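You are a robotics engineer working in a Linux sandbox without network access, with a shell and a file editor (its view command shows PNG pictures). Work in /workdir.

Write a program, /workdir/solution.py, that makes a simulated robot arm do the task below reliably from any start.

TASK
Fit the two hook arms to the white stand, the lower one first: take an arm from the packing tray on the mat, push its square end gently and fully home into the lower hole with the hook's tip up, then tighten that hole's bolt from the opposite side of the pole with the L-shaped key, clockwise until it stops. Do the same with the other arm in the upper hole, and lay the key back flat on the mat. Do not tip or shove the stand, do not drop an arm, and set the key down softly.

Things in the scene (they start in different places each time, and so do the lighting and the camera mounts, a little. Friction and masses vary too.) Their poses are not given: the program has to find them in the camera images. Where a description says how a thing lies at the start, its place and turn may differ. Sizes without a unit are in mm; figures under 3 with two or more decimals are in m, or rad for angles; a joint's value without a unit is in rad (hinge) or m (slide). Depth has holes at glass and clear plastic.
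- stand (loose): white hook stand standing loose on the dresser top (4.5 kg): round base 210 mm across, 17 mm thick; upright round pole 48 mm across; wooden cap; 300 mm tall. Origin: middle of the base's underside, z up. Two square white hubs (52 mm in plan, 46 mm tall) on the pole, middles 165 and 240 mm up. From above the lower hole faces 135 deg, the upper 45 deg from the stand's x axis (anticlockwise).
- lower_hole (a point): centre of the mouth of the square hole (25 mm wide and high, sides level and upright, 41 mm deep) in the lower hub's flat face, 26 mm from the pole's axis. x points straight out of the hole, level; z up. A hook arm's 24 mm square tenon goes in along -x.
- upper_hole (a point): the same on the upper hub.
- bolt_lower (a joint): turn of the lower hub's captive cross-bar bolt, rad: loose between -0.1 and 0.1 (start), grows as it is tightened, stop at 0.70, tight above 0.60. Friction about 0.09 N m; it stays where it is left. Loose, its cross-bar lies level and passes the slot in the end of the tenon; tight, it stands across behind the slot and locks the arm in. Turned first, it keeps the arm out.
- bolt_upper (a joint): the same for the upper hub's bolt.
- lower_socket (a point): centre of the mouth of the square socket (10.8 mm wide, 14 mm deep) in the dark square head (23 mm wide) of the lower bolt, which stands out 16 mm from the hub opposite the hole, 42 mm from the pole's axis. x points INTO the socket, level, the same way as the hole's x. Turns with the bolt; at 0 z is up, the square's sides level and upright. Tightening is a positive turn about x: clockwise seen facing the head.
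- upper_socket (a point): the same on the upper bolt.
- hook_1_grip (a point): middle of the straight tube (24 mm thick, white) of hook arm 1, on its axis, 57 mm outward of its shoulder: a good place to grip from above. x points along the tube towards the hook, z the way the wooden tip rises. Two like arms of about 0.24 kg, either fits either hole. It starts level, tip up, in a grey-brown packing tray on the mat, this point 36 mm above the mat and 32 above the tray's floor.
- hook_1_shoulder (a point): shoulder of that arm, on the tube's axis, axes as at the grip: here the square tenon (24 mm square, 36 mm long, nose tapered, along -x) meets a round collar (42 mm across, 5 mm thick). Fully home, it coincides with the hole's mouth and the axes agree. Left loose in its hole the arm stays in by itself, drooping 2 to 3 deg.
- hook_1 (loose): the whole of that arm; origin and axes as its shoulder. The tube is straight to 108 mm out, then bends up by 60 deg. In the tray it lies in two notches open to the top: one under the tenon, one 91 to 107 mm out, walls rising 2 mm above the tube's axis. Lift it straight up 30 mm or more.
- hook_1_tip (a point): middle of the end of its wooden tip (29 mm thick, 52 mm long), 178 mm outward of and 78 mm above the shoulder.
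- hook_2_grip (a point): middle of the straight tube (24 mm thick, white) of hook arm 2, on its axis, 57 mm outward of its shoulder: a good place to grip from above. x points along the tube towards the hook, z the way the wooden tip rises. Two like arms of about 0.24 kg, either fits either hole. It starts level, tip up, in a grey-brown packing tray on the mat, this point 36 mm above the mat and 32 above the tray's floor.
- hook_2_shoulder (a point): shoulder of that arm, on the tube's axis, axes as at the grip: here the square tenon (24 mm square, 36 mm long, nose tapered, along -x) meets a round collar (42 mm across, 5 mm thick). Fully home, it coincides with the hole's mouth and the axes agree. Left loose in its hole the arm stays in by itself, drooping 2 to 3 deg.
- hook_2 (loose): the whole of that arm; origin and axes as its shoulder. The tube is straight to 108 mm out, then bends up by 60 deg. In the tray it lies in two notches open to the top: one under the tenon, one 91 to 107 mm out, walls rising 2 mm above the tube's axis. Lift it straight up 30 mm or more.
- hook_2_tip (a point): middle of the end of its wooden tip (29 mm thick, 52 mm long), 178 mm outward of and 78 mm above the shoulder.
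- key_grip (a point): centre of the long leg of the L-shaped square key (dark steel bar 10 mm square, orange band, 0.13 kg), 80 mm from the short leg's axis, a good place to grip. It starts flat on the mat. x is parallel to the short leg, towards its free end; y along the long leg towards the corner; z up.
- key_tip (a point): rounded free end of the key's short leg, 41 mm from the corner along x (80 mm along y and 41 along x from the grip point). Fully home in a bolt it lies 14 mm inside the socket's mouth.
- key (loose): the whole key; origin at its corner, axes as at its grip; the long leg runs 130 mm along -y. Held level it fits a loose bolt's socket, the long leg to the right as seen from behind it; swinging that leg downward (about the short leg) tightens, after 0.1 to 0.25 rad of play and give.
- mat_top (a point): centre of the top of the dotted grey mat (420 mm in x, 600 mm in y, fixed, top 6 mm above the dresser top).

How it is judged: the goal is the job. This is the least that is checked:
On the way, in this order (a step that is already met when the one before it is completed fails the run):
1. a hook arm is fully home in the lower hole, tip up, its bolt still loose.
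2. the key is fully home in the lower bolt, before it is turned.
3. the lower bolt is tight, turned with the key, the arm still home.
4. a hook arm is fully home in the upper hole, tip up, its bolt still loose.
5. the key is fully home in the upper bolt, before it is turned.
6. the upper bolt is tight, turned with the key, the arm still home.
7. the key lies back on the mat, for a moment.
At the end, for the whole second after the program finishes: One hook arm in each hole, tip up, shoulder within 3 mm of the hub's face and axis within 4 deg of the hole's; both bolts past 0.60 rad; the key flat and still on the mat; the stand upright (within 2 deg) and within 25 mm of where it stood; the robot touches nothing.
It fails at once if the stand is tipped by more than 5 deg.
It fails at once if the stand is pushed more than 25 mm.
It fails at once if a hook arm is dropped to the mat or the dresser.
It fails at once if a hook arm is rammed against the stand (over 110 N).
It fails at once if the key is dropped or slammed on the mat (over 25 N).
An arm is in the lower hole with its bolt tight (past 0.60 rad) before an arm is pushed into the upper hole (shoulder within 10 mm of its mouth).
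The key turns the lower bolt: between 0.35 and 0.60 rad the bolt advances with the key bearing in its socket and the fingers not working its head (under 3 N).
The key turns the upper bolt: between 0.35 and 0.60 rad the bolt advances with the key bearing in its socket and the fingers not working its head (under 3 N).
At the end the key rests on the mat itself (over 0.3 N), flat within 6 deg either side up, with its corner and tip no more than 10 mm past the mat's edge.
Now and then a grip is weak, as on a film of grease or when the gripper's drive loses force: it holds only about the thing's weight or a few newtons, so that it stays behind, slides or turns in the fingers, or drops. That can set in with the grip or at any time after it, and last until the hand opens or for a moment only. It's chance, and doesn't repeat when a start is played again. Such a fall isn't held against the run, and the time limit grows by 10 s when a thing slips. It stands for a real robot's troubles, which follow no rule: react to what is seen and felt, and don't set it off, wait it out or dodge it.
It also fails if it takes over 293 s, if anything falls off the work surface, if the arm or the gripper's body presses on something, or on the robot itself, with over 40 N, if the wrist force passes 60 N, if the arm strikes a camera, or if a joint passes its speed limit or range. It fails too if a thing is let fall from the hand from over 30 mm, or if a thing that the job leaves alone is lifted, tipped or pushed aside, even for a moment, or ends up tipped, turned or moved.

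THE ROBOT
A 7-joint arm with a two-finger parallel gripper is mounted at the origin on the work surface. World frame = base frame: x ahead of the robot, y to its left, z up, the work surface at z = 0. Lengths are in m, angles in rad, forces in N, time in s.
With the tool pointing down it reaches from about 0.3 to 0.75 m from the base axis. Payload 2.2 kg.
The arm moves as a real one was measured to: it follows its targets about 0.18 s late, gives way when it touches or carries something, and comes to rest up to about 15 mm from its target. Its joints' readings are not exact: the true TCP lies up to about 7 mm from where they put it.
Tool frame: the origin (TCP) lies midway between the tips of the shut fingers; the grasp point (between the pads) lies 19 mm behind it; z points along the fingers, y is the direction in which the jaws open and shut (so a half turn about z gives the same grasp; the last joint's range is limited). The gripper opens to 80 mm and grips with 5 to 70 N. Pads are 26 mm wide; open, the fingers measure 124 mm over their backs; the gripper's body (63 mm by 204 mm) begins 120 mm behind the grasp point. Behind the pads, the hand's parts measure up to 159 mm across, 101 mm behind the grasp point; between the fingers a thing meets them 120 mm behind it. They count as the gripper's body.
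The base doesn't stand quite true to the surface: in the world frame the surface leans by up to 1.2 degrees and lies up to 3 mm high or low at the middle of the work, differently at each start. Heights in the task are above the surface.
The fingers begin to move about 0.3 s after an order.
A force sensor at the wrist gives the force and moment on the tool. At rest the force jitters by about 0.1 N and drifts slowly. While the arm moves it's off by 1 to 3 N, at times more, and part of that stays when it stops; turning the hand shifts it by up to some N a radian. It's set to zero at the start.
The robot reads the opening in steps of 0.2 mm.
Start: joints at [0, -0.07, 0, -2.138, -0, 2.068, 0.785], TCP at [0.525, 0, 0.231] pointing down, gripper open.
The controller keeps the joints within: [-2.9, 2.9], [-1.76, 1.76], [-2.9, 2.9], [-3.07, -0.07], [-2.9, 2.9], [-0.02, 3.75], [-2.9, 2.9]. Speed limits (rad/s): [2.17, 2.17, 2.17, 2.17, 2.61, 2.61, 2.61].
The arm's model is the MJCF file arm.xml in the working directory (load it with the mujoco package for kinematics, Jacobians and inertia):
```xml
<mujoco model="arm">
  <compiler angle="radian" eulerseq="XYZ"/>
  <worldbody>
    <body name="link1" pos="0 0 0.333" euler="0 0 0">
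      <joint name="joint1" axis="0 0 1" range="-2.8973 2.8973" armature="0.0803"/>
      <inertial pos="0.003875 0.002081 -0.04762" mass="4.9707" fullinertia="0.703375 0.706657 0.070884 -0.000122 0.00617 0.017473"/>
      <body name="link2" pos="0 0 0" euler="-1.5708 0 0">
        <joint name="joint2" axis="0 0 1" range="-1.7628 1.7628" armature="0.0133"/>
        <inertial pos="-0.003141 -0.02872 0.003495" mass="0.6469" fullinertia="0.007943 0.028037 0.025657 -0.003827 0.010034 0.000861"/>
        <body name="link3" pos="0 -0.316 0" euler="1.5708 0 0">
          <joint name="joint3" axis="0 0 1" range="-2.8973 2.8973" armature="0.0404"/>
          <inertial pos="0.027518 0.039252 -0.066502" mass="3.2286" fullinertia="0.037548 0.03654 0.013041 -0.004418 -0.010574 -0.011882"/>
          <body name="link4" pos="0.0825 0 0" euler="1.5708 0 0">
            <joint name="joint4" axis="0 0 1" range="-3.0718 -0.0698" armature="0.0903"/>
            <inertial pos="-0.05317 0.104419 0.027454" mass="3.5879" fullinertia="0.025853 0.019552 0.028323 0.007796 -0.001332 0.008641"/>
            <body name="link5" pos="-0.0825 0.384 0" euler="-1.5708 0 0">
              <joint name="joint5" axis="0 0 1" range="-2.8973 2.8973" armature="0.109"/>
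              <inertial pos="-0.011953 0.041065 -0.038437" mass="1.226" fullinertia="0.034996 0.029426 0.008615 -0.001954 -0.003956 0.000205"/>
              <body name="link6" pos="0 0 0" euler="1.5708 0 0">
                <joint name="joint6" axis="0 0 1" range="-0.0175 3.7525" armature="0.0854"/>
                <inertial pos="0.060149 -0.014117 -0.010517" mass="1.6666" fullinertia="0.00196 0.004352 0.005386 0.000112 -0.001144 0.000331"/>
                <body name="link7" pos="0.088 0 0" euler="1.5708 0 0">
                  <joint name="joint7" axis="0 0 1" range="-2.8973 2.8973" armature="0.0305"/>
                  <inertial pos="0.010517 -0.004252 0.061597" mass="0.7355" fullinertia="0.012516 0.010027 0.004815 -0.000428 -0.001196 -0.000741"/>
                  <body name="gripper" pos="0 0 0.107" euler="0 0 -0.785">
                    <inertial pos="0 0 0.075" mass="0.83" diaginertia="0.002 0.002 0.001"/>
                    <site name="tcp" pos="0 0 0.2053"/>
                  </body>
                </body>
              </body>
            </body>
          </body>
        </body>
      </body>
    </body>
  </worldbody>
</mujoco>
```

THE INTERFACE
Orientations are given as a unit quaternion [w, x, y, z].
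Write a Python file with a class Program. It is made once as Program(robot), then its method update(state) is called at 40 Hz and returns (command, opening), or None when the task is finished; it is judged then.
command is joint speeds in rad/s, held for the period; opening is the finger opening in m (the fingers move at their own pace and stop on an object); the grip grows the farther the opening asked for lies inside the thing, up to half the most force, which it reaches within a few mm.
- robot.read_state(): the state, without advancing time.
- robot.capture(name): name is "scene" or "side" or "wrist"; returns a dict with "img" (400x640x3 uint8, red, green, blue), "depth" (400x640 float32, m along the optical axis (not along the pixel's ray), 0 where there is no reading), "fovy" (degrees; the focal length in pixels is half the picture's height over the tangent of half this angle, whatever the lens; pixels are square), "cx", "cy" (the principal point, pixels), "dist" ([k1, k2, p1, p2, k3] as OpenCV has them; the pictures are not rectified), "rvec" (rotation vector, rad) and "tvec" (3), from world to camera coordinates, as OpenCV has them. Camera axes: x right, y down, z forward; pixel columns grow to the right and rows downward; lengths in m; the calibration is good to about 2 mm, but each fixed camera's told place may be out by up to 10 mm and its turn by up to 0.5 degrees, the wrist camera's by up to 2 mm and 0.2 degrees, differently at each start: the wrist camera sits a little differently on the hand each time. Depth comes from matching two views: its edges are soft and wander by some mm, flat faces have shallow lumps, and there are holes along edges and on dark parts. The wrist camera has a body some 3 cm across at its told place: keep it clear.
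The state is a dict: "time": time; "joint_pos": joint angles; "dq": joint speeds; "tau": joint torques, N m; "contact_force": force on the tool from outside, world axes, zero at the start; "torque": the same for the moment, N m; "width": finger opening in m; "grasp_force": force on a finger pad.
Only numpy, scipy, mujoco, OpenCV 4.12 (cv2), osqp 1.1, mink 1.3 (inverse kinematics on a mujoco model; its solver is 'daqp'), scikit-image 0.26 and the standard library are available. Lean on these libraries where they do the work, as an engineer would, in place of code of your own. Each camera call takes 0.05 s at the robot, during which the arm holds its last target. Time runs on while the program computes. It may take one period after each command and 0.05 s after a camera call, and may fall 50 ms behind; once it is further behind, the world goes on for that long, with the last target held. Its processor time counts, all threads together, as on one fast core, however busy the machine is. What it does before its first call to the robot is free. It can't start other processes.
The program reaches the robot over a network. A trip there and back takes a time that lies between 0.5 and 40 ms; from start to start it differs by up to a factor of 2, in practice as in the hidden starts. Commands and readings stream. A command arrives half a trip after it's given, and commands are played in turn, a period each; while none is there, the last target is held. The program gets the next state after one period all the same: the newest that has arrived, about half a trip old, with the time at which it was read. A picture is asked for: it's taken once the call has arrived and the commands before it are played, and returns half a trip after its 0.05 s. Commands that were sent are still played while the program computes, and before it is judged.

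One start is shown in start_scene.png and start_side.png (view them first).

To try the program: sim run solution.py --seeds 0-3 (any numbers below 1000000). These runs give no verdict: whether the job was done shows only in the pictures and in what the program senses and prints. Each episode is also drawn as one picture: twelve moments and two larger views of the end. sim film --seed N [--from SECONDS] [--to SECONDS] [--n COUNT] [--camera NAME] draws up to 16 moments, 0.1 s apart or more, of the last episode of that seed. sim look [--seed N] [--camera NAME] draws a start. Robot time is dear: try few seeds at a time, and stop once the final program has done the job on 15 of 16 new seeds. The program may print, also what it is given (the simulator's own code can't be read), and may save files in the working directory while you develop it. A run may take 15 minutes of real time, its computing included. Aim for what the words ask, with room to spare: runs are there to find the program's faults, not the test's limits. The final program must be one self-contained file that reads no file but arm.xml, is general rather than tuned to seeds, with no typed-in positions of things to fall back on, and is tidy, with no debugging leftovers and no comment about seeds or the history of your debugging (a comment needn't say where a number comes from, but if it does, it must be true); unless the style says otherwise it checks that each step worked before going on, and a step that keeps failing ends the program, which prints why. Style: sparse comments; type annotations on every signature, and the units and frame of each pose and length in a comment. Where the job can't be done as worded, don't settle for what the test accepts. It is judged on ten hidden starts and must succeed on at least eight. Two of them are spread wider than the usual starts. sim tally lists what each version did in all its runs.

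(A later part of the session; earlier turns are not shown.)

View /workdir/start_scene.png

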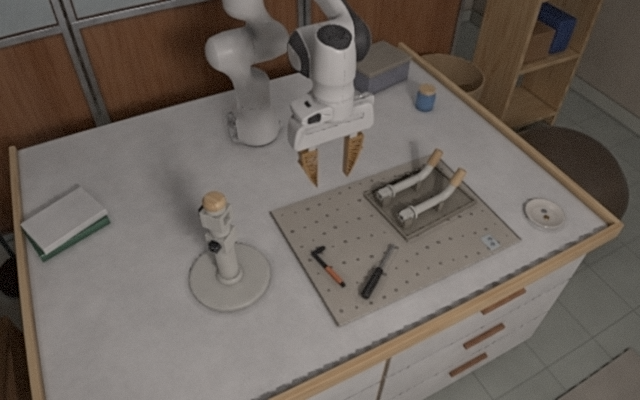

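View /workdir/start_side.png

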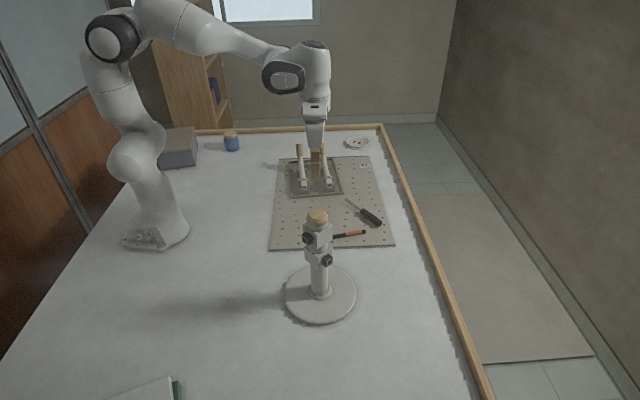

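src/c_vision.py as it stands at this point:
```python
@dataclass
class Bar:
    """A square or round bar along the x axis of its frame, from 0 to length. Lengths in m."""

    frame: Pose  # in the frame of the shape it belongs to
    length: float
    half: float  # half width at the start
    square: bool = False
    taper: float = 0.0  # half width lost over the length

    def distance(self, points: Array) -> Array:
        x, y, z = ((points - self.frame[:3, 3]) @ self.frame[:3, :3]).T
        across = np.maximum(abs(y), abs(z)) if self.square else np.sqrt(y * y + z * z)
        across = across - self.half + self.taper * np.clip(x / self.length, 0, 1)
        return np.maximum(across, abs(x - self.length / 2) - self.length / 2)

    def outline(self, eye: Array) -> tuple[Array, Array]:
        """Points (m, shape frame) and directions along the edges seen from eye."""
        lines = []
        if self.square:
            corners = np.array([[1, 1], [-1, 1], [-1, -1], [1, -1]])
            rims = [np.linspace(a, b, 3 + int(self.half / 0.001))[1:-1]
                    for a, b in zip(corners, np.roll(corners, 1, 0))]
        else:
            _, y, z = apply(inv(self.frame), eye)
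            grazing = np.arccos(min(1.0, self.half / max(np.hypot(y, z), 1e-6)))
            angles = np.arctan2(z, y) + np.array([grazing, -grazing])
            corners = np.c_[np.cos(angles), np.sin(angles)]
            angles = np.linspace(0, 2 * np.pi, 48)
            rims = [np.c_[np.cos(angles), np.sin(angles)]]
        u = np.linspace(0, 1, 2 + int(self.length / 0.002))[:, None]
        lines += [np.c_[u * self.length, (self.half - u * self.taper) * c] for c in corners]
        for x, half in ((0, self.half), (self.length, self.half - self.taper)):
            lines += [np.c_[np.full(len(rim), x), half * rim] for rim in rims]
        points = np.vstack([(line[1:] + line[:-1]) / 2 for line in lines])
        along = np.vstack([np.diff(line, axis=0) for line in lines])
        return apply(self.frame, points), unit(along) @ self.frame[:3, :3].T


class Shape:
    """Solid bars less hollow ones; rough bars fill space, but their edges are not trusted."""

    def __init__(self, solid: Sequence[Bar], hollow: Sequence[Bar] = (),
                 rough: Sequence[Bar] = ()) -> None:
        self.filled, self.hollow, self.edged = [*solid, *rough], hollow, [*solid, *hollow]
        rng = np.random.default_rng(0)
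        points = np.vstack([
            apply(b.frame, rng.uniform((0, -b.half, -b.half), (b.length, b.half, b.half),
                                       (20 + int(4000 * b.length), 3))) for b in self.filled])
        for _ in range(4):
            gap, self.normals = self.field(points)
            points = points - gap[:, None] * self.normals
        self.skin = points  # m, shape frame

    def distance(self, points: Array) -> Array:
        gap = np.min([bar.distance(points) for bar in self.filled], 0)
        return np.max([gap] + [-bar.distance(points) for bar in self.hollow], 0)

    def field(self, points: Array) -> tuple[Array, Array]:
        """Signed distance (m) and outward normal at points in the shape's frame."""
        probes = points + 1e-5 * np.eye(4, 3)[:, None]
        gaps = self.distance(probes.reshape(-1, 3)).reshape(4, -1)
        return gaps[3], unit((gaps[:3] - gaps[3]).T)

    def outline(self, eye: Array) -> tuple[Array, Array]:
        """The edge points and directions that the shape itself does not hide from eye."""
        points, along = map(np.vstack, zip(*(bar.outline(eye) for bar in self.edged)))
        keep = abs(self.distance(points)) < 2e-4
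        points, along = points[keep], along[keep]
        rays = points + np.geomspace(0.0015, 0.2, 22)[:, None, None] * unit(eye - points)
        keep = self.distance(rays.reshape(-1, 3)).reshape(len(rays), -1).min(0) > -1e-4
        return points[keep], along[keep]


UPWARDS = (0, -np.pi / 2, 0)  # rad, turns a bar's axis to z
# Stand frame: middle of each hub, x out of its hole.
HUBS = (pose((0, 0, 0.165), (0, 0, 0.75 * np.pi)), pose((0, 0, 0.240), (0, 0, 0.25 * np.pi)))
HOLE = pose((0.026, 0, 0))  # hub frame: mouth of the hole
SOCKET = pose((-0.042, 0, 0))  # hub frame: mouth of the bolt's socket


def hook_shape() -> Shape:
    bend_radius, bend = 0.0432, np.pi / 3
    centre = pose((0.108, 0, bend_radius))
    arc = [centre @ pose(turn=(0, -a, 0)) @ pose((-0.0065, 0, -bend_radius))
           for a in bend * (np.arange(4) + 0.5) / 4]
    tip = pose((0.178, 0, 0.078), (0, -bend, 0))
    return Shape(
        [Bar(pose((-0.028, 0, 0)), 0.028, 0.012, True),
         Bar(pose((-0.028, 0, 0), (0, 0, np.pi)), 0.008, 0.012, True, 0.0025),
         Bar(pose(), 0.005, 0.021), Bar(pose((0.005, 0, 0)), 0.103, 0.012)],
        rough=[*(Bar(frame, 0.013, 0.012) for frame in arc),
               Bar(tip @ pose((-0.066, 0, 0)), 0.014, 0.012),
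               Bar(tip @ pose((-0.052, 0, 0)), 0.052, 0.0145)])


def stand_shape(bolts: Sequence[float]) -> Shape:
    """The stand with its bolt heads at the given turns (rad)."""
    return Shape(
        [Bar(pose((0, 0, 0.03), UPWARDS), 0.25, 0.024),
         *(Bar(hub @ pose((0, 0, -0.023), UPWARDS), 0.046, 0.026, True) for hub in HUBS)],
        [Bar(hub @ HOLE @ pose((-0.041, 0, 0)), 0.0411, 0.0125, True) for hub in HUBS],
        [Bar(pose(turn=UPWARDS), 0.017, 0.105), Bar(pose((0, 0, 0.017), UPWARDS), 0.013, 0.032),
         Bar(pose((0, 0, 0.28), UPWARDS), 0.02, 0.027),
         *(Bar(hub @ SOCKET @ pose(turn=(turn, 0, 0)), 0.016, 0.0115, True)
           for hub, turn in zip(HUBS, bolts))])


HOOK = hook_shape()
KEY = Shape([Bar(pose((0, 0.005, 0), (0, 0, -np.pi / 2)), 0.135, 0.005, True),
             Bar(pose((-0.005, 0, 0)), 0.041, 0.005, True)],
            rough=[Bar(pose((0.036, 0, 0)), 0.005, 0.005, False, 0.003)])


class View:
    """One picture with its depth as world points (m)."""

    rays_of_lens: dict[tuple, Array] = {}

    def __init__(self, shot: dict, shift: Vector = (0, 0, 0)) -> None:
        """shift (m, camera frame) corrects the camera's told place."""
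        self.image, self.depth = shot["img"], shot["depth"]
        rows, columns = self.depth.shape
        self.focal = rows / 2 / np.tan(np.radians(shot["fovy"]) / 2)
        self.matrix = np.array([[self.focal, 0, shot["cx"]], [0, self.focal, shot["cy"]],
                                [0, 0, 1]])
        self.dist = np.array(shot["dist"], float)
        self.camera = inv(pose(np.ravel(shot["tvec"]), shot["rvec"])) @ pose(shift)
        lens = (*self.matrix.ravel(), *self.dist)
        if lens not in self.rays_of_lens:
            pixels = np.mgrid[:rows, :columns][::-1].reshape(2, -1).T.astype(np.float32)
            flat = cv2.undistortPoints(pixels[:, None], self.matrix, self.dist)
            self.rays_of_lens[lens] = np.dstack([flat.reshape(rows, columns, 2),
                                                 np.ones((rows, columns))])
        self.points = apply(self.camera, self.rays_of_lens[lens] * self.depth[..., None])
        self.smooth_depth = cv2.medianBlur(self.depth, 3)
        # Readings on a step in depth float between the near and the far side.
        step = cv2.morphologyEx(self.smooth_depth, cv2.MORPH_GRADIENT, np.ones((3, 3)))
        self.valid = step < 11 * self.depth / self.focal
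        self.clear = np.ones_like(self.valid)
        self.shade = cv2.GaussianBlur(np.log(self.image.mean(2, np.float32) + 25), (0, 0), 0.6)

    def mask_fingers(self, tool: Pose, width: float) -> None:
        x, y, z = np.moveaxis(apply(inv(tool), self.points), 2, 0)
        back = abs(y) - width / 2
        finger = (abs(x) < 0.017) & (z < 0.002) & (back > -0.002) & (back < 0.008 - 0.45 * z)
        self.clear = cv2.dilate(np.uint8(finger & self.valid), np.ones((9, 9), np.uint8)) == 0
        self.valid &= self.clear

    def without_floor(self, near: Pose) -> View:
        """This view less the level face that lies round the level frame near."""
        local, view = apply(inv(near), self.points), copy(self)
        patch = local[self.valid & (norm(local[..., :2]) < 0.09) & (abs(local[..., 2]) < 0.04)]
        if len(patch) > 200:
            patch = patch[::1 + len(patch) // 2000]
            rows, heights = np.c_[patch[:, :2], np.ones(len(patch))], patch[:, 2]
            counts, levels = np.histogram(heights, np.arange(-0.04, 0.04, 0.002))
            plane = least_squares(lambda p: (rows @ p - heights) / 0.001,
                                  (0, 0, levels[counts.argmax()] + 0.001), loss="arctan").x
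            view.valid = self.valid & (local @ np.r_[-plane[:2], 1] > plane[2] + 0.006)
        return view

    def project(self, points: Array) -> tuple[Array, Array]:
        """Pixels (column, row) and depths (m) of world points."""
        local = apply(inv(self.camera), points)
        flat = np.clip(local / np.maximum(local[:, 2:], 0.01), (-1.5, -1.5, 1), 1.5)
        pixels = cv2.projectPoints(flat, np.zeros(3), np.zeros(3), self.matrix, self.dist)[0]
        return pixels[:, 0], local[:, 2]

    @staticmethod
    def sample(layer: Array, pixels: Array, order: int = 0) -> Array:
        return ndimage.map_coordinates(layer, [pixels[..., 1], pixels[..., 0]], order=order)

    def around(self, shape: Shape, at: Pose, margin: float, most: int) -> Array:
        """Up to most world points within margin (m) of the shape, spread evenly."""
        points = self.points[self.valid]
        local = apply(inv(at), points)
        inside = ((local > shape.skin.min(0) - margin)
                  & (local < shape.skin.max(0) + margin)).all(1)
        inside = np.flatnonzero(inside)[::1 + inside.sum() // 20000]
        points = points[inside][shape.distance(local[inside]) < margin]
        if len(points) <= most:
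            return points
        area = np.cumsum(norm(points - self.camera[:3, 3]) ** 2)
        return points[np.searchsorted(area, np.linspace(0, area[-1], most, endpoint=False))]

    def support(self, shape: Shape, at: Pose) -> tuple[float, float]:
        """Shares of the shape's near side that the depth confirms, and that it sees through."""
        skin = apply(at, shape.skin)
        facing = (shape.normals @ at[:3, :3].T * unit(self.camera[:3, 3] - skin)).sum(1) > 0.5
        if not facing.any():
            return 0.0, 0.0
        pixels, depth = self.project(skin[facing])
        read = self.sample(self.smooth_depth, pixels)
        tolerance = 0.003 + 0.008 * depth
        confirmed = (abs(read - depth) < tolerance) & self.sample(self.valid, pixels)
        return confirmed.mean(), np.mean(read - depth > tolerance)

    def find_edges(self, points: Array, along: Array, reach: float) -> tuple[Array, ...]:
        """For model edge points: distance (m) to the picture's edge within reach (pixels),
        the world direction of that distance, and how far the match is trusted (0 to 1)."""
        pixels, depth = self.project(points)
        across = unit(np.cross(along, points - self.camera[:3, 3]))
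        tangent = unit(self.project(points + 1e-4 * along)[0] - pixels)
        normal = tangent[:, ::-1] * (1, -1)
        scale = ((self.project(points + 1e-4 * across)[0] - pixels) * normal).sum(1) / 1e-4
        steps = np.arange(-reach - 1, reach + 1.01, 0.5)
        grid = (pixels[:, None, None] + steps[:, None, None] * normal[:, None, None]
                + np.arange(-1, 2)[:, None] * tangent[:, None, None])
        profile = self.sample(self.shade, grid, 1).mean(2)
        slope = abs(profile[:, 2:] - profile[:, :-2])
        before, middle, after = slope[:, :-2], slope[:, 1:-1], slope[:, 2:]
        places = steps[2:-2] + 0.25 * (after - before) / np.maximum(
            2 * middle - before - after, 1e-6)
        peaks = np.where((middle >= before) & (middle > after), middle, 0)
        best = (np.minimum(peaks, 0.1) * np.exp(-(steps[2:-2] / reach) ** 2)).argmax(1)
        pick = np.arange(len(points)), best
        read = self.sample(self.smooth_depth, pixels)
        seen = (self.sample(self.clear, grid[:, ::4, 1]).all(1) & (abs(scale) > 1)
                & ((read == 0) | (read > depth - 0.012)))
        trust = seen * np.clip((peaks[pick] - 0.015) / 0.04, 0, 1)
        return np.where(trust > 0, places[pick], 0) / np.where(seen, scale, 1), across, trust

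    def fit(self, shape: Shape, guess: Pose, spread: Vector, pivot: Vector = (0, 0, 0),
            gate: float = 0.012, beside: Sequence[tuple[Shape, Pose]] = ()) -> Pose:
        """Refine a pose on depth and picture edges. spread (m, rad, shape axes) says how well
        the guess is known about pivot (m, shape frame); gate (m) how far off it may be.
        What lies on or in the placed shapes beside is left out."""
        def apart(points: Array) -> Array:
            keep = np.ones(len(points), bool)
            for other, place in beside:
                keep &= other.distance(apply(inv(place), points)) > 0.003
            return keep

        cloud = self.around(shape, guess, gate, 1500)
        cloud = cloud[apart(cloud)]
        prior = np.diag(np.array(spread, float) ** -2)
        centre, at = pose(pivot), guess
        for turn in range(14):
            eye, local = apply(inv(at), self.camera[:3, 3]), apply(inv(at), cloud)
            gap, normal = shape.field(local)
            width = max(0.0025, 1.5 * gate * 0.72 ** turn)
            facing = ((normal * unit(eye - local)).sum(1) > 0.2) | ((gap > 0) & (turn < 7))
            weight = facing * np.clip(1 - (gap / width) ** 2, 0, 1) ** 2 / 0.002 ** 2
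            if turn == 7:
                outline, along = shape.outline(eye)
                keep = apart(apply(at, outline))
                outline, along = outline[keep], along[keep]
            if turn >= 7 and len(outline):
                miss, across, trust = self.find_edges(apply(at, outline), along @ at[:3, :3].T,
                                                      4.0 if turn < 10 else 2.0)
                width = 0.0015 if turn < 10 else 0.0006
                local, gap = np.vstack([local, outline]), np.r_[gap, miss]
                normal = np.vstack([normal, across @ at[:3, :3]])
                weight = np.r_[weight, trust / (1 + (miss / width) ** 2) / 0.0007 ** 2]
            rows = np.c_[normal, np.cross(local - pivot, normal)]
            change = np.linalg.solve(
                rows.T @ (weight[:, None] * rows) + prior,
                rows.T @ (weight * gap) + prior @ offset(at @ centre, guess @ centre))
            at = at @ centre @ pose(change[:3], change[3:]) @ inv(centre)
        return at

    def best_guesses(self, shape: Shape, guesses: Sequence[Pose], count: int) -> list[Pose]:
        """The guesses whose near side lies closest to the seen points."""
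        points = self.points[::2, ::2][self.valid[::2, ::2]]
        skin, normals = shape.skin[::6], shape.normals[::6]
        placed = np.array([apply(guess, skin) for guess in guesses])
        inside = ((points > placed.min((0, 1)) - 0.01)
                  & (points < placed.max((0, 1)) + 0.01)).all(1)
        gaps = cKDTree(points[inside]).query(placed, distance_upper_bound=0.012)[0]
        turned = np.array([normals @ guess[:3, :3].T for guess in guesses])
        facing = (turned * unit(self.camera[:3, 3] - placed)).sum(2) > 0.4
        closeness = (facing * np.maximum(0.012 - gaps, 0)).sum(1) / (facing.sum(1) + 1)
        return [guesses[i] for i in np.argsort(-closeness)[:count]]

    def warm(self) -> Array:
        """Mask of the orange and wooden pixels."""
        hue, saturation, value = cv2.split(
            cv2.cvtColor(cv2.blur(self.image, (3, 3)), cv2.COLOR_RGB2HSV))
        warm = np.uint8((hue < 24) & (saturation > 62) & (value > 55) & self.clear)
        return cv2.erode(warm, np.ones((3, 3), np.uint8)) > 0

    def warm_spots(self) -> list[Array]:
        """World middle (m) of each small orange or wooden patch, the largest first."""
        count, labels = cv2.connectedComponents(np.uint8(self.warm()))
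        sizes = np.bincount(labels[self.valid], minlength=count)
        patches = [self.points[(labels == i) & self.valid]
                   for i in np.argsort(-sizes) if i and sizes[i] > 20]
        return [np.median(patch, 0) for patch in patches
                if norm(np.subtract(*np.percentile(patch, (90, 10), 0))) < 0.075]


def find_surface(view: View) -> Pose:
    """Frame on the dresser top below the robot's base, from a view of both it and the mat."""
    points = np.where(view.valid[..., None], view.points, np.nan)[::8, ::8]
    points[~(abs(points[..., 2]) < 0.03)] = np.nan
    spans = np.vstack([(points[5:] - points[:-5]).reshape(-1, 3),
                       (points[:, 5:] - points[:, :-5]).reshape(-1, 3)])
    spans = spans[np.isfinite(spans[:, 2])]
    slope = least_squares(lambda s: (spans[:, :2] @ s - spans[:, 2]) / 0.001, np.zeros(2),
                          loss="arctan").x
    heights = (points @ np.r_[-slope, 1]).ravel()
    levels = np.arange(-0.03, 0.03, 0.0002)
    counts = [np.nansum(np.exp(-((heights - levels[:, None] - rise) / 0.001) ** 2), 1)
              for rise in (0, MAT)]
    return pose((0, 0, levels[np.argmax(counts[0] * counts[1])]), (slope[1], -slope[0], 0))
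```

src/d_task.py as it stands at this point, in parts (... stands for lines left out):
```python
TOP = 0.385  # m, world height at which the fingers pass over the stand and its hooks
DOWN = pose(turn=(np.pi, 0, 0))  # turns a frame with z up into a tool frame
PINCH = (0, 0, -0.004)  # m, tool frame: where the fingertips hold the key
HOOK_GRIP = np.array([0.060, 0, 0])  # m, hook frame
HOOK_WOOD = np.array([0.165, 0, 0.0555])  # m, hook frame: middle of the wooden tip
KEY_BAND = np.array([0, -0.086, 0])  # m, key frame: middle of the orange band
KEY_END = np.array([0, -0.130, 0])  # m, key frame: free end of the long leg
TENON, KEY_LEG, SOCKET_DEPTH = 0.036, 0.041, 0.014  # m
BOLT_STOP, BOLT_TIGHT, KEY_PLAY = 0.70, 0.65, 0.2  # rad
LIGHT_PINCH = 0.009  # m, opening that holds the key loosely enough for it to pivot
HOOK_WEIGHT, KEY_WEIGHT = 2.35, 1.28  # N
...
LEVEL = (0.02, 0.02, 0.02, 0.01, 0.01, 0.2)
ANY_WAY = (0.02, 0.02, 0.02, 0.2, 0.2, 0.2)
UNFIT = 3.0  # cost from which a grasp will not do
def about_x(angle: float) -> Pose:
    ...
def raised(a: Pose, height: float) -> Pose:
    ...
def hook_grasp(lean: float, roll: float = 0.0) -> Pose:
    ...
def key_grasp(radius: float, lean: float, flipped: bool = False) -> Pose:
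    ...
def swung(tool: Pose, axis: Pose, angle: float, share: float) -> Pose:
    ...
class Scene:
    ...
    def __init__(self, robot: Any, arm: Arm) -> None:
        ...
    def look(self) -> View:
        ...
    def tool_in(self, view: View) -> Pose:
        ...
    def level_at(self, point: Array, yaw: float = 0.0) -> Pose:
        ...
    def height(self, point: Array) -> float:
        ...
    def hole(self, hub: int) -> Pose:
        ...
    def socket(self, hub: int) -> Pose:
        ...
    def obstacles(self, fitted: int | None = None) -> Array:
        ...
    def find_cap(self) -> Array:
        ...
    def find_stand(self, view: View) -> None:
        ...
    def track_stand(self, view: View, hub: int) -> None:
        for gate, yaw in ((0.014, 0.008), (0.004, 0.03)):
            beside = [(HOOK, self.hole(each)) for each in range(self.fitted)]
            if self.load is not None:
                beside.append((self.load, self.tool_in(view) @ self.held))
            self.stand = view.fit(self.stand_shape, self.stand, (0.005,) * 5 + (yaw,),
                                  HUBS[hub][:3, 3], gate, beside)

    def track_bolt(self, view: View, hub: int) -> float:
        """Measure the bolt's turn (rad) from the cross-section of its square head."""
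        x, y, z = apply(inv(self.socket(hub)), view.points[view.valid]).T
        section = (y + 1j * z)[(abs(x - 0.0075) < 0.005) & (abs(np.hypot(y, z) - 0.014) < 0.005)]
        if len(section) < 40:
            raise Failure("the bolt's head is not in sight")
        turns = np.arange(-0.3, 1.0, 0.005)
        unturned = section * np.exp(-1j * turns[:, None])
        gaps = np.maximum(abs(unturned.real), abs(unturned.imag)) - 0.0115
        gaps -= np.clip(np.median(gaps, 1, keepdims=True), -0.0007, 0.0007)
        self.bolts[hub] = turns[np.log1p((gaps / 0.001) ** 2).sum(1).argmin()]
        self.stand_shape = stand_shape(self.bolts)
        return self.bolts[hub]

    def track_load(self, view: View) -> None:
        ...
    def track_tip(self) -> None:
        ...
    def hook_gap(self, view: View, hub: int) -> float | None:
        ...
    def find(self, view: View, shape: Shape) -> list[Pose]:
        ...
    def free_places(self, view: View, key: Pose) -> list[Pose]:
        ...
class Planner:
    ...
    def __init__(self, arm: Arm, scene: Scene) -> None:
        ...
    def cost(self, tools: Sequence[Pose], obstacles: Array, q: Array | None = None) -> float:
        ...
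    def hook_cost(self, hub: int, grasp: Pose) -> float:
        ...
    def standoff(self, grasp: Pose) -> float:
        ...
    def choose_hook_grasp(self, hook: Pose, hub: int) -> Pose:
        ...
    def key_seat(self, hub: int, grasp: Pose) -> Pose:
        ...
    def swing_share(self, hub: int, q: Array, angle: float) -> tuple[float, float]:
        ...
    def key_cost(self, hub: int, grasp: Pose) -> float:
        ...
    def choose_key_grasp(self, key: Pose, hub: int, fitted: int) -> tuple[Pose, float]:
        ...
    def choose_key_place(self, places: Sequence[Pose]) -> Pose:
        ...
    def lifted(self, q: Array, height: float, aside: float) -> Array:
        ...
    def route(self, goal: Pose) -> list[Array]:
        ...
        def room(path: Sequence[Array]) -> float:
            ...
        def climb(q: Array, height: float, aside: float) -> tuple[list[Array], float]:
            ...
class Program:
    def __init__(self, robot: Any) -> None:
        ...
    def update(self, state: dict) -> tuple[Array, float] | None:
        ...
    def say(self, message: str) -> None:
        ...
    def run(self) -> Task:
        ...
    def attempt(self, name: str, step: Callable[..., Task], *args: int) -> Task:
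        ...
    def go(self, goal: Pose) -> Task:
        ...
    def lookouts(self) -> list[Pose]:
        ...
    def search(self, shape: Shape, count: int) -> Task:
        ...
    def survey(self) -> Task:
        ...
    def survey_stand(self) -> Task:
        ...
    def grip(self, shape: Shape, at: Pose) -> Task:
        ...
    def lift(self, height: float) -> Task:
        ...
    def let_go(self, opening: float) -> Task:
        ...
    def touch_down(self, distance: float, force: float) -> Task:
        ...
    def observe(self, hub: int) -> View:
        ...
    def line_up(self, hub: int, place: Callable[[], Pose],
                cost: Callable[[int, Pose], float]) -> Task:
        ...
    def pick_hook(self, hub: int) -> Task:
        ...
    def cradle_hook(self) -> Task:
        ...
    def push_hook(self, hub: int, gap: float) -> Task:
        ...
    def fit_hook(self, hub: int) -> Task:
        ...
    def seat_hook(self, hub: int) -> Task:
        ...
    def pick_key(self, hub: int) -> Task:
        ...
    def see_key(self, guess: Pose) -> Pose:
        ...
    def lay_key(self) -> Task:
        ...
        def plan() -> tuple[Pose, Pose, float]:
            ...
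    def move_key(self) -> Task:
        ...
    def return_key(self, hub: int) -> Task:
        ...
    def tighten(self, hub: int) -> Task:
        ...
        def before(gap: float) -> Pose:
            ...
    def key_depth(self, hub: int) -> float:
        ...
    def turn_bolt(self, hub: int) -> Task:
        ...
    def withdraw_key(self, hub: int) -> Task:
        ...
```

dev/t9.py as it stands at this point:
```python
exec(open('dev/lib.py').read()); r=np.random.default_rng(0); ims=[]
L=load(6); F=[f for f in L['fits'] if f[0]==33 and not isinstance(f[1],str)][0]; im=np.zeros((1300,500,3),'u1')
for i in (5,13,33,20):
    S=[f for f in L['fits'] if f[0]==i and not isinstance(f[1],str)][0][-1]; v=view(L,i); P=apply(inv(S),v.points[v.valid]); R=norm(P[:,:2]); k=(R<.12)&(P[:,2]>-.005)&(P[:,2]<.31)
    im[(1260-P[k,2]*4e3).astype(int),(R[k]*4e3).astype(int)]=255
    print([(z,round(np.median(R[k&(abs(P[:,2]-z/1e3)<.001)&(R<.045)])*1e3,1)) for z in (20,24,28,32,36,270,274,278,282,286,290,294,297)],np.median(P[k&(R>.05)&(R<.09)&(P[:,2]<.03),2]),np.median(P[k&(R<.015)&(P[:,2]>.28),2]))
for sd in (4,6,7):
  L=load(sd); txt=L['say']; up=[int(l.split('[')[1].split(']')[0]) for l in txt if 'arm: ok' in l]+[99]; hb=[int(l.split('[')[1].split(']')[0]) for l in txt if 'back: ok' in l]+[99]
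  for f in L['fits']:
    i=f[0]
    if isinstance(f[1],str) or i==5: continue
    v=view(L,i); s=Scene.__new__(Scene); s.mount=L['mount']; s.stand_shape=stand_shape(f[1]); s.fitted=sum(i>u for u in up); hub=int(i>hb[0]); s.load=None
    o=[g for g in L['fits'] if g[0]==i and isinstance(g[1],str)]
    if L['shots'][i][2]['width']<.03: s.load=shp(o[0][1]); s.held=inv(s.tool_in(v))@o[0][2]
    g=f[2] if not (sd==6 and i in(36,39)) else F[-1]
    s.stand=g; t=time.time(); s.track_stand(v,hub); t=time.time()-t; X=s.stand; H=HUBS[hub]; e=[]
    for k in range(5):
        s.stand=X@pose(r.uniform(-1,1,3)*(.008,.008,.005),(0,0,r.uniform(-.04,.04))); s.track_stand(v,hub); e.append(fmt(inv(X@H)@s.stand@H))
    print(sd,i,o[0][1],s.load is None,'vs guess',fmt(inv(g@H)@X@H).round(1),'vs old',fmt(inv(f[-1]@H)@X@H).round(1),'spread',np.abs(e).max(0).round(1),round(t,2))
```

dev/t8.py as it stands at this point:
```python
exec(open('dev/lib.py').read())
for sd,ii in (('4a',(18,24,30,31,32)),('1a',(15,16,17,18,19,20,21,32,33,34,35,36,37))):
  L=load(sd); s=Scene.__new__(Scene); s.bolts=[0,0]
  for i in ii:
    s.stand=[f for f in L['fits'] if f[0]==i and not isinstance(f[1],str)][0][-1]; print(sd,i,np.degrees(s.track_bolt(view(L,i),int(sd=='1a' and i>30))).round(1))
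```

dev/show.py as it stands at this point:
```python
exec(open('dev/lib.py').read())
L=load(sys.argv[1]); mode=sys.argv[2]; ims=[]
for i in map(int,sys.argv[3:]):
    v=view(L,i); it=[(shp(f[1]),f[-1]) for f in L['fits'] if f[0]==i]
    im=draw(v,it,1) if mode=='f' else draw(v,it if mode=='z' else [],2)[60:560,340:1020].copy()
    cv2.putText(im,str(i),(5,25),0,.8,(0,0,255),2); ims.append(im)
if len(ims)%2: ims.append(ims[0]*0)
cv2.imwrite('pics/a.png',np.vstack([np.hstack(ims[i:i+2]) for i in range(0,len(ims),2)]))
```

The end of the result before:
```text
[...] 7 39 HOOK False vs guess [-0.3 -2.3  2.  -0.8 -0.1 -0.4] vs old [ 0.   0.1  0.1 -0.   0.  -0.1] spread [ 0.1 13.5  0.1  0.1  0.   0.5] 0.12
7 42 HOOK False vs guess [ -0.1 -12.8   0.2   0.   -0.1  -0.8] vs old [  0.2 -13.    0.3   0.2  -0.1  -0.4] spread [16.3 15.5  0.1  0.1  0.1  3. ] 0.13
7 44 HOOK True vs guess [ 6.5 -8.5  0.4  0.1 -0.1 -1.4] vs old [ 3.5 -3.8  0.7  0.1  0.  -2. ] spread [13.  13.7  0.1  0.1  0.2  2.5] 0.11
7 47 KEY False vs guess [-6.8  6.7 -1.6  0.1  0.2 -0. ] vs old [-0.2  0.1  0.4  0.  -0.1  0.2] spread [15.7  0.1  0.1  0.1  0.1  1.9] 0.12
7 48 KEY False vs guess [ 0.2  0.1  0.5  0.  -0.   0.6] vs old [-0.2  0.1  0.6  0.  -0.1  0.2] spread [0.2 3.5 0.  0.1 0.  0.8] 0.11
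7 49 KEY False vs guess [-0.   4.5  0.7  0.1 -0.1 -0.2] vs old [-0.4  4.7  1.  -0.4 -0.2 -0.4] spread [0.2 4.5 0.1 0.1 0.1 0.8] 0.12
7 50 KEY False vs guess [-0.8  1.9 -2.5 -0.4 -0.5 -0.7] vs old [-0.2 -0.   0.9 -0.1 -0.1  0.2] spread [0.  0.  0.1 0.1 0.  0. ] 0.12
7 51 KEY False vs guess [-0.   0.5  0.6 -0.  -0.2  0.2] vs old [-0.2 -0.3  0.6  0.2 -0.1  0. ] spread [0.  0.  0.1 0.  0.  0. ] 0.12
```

```bash
cd /workdir; python - <<'E'
exec(open('dev/rep.py').read())
rep('src/c_vision.py','''[Bar(pose(turn=UPWARDS), 0.017, 0.105), Bar(pose((0, 0, 0.017), UPWARDS), 0.013, 0.032),
         Bar(pose((0, 0, 0.28), UPWARDS), 0.02, 0.027),''','''[Bar(pose(turn=UPWARDS), 0.017, 0.105),
         Bar(pose((0, 0, 0.016), UPWARDS), 0.015, 0.038, False, 0.014),
         Bar(pose((0, 0, 0.277), UPWARDS), 0.0135, 0.026),
         Bar(pose((0, 0, 0.29), UPWARDS), 0.01, 0.026, False, 0.0075),''',
'''    def around(self, shape: Shape, at: Pose, margin: float, most: int) -> Array:
        """Up to most world points within margin (m) of the shape, spread evenly."""
''','''    def around(self, shape: Shape, at: Pose, margin: float, most: int, beside: Placed) -> Array:
        """Up to most world points within margin (m) of the shape, spread evenly."""
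''','''        if len(points) <= most:''','''        points = points[apart(points, beside)]
        if len(points) <= most:''',
'beside: Sequence[tuple[Shape, Pose]] = ()','beside: Placed = ()',
'''        def apart(points: Array) -> Array:
            keep = np.ones(len(points), bool)
            for other, place in beside:
                keep &= other.distance(apply(inv(place), points)) > 0.003
            return keep

        cloud = self.around(shape, guess, gate, 1500)
        cloud = cloud[apart(cloud)]
''','''        cloud = self.around(shape, guess, gate, 1500, beside)
''','apart(apply(at, outline))','apart(apply(at, outline), beside)',
'''UPWARDS = (0''','''Placed = Sequence[tuple[Shape, Pose]]


def apart(points: Array, others: Placed) -> Array:
    """Mask of the world points (m) that lie neither on nor in the placed shapes."""
    keep = np.ones(len(points), bool)
    for shape, at in others:
        keep &= shape.distance(apply(inv(at), points)) > 0.003
    return keep


UPWARDS = (0''',
'''    def best_guesses(''','''    def slide(self, shape: Shape, guess: Pose, reach: float, beside: Placed) -> Pose:
        """The guess shifted by up to reach (m) along its axes to where most points lie on it."""
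        local = apply(inv(guess), self.around(shape, guess, reach + 0.003, 4000, beside))
        steps = np.arange(-reach, reach + 0.001, 0.002)

        def best(points: Array, shifts: Array) -> Array:
            gaps = shape.distance((points - shifts[:, None]).reshape(-1, 3))
            hits = np.exp(-(gaps / 0.002) ** 2).reshape(len(shifts), -1).sum(1)
            return shifts[np.argmax(hits - norm(shifts) / reach)]

        rise = best(local[::4], np.outer(steps, (0, 0, 1)))
        local = local - rise
        # Points in the middle of a wide level face say nothing about a sideways shift.
        probes = local + reach * np.array([[1, 1, 0], [1, -1, 0], [-1, 1, 0], [-1, -1, 0]])[:, None]
        local = local[np.ptp(shape.distance(probes.reshape(-1, 3)).reshape(4, -1), 0) > 0.002]
        grid = np.stack(np.meshgrid(steps, steps, 0), -1).reshape(-1, 3)
        return guess @ pose(rise + best(local[::1 + len(local) // 700], grid))

    def best_guesses(''')
s=open('src/d_task.py').read(); a=s.index('        for gate, yaw in'); b=s.index('    def track_bolt')
s=s[:a]+'''        beside = [] if self.load is None else [(self.load, self.tool_in(view) @ self.held)]
        self.stand = view.slide(self.stand_shape, self.stand, 0.014, beside)
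        beside += [(HOOK, self.hole(each)) for each in range(self.fitted)]
        self.stand = view.fit(self.stand_shape, self.stand, (0.002,) * 3 + (0.005, 0.005, 0.02),
                              HUBS[hub][:3, 3], 0.003, beside)

'''+s[b:]; open('src/d_task.py','w').write(s)
rep('dev/t9.py',"    print(sd,i,o[0][1]","    if np.abs(e).max()>.6 or np.abs(fmt(inv(f[-1]@H)@X@H)).max()>.6: print(sd,i,o[0][1]","for i in (5,13,33,20):","for i in ():","(4,6,7)","(4,5,6,7)")
E
python dev/t9.py
```

```text
4 13 HOOK False vs guess [-0.5  0.6  0.2 -0.   0.1 -0.4] vs old [-0.1 -0.   0.   0.   0.   0.1] spread [ 0.2  0.4 11.6  0.1  0.1  1.4] 0.14
4 15 HOOK True vs guess [-0.5  0.8  0.1  0.1 -0.   0.3] vs old [-0.1 -0.1  0.3 -0.   0.1  0.3] spread [ 0.4  0.2 12.9  0.   0.1  0.3] 0.13
4 19 KEY False vs guess [-0.1 -0.1  0.5  0.  -0.   0.1] vs old [ 0.1 -0.   0.   0.  -0.  -0.2] spread [ 0.1  0.2 12.   0.1  0.1  0.8] 0.14
4 20 KEY False vs guess [-0.   0.   0.4  0.1 -0.1  0.1] vs old [ 0.1  0.   0.  -0.  -0.1  0.1] spread [ 0.1  3.3 13.2  0.2  0.1  0.2] 0.14
4 25 KEY False vs guess [ 0.8  1.5 -1.2  0.3 -0.1 -0. ] vs old [-0.  0.  0.  0. -0.  0.] spread [ 0.2  0.3 12.6  0.2  0.1  0.3] 0.13
4 28 KEY False vs guess [ 0.  -0.   0.1 -0.  -0.  -0. ] vs old [ 0. -0.  0. -0. -0. -0.] spread [ 0.   0.3 14.   0.1  0.   0.5] 0.14
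4 29 KEY False vs guess [ 0.   0.1  0.  -0.  -0.   0. ] vs old [ 0.   0.   0.1  0.  -0.   0. ] spread [ 0.1  0.6 12.3  0.3  0.1  0.9] 0.14
4 37 KEY False vs guess [-0.  -0.1 -0.   0.  -0.   0. ] vs old [-0.1 -0.   0.1 -0.   0.   0. ] spread [0.1 0.1 9.8 0.1 0.1 0.2] 0.14
4 48 KEY False vs guess [ 0.6 -0.3 -0.2 -0.1 -0.1 -0.1] vs old [-0.  -0.   0.  -0.   0.  -0.1] spread [ 0.   0.2 14.5  0.1  0.   0.3] 0.12
Traceback (most recent call last):
  File "/workdir/dev/t9.py", line 19, in <module>
    if np.abs(e).max()>.6 or np.abs(fmt(inv(f[-1]@H)@X@H)).max()>.6: print(sd,i,o[0][1],s.load is None,'vs guess',fmt(inv(g@H)@X@H).round(1),'vs old',fmt(inv(f[-1]@H)@X@H).round(1),'spread',np.abs(e).max(0).round(1),round(t,2))
                                                                                ~^^^
IndexError: list index out of range
```

```bash
cd /workdir; sed -i 's/np.outer(steps, (0, 0, 1)))/np.outer(steps, (0, 0, 0.5)))/; s/The guess shifted by up to reach (m) along its axes to where most points lie on it./The guess shifted to where most points lie on it: by up to reach (m) sideways and\n        half as far up or down./' src/c_vision.py; sed -i 's/print(sd,i,o\[0\]\[1\]/print(sd,i/; s/ or i==5: continue/ or i<7: continue/' dev/t9.py; python dev/t9.py
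```

```text
5 48 False vs guess [ 0.6 -2.2  0.7 -0.1  0.1 -0.5] vs old [ 0.1 -0.1  0.   0.   0.   0. ] spread [ 0.2 24.2  0.1  0.1  0.   0.9] 0.13
5 51 False vs guess [  8.3 -13.4   0.5   0.   -0.    0.8] vs old [  8.6 -13.2  -0.   -0.   -0.    0.6] spread [10.4 23.5  0.1  0.1  0.1  2.5] 0.12
5 53 True vs guess [11.1 -8.7 -0.6 -0.1 -0.1  1. ] vs old [ 8.5 -7.8  0.3  0.2  0.2  3. ] spread [ 8.7 23.   0.1  0.1  0.1  2.6] 0.1
6 13 False vs guess [-0.1  0.6 -0.2 -0.   0.1  0.2] vs old [ 0.1 -0.1  0.  -0.  -0.1  0.3] spread [ 0.4 12.1  0.1  0.2  0.1  1.6] 0.13
6 33 False vs guess [-0.2  0.4  0.2 -0.2 -0.1 -0.2] vs old [ 0.1 -0.1  0.1 -0.1 -0.   0.2] spread [17.7 14.3  0.1  0.1  0.2  1.1] 0.13
6 35 True vs guess [ 0.  -0.2  0.1  0.   0.  -0. ] vs old [-5.4  4.4  0.5  0.  -0.3  4.2] spread [0.1 0.  0.  0.  0.1 0.2] 0.12
6 36 True vs guess [  4.9 -15.6   0.1   0.1   0.2   1.1] vs old [-1.  -7.2  0.3  0.1  0.   6.1] spread [18.8 16.6  0.1  0.2  0.2  2. ] 0.13
6 39 False vs guess [-14.5  -3.4  -0.9   0.1   0.6  -5.6] vs old [-9.2 -2.2  0.5  0.6 -0.3  4.6] spread [0.  0.  0.1 0.  0.  0.2] 0.12
7 39 False vs guess [-0.2 -2.4  2.1 -0.8 -0.1 -0.2] vs old [ 0.  -0.   0.2 -0.  -0.   0.1] spread [0.  6.  0.  0.1 0.  0.3] 0.13
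7 42 False vs guess [-0.2  0.2  0.1 -0.1 -0.  -0.4] vs old [ 0.1 -0.   0.2  0.1  0.  -0.1] spread [16.3 24.6  0.1  0.2  0.1  1.4] 0.13
7 44 True vs guess [-0.  -0.5  0.3  0.1 -0.   0.6] vs old [-2.9  4.3  0.7  0.1  0.1  0. ] spread [14.2 27.7  0.1  0.2  0.1  3. ] 0.12
7 48 False vs guess [ 0.2  0.1  0.5  0.  -0.   0.5] vs old [-0.2  0.1  0.7  0.  -0.1  0.1] spread [0.  0.1 0.1 0.  0.  0.2] 0.14
7 49 False vs guess [ 0.1 -0.1  0.7  0.1 -0.1  0.4] vs old [-0.2  0.1  1.1 -0.4 -0.2  0.3] spread [0.  0.1 0.1 0.1 0.1 0.1] 0.13
7 50 False vs guess [-0.8  1.9 -2.6 -0.4 -0.5 -0.7] vs old [-0.2  0.   0.8 -0.  -0.1  0.2] spread [0.1 0.1 0.1 0.1 0.  0.1] 0.12
```

```bash
cd /workdir; cat > dev/t10.py <<'E'
exec(open('dev/lib.py').read()); rows=[]
for sd,i in((5,51),(6,13)):
    L=load(sd); f=[f for f in L['fits'] if f[0]==i and not isinstance(f[1],str)][0]; S=f[-1]; v=view(L,i); sh=stand_shape(f[1]); H=HUBS[sd==5]
    P=apply(inv(S),v.around(sh,S,.017,40000,[])); g=sh.distance(P); Q=apply(inv(H),P); C=cv2.applyColorMap(np.clip(128+g/.008*128,0,255).astype('u1'),cv2.COLORMAP_JET)[:,0]
    a=np.zeros((400,400,3),'u1'); b=a.copy(); k=(P[:,2]>.04); ix=lambda x:np.clip(200+x*3e3,0,399).astype(int)
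    a[ix(Q[k,0]),ix(Q[k,1])]=C[k]; b[ix(-Q[k,2]),ix(Q[k,0])]=C[k]
    im=draw(v,[(sh,S)],1); im[~v.valid]//=3; rows.append(np.hstack([im,a,b])); print(k.sum(),len(k))
cv2.imwrite('pics/a.png',np.vstack(rows))
E
python dev/t10.py
```

View /workdir/pics/a.png

```text
4283 9967
4849 14871
```

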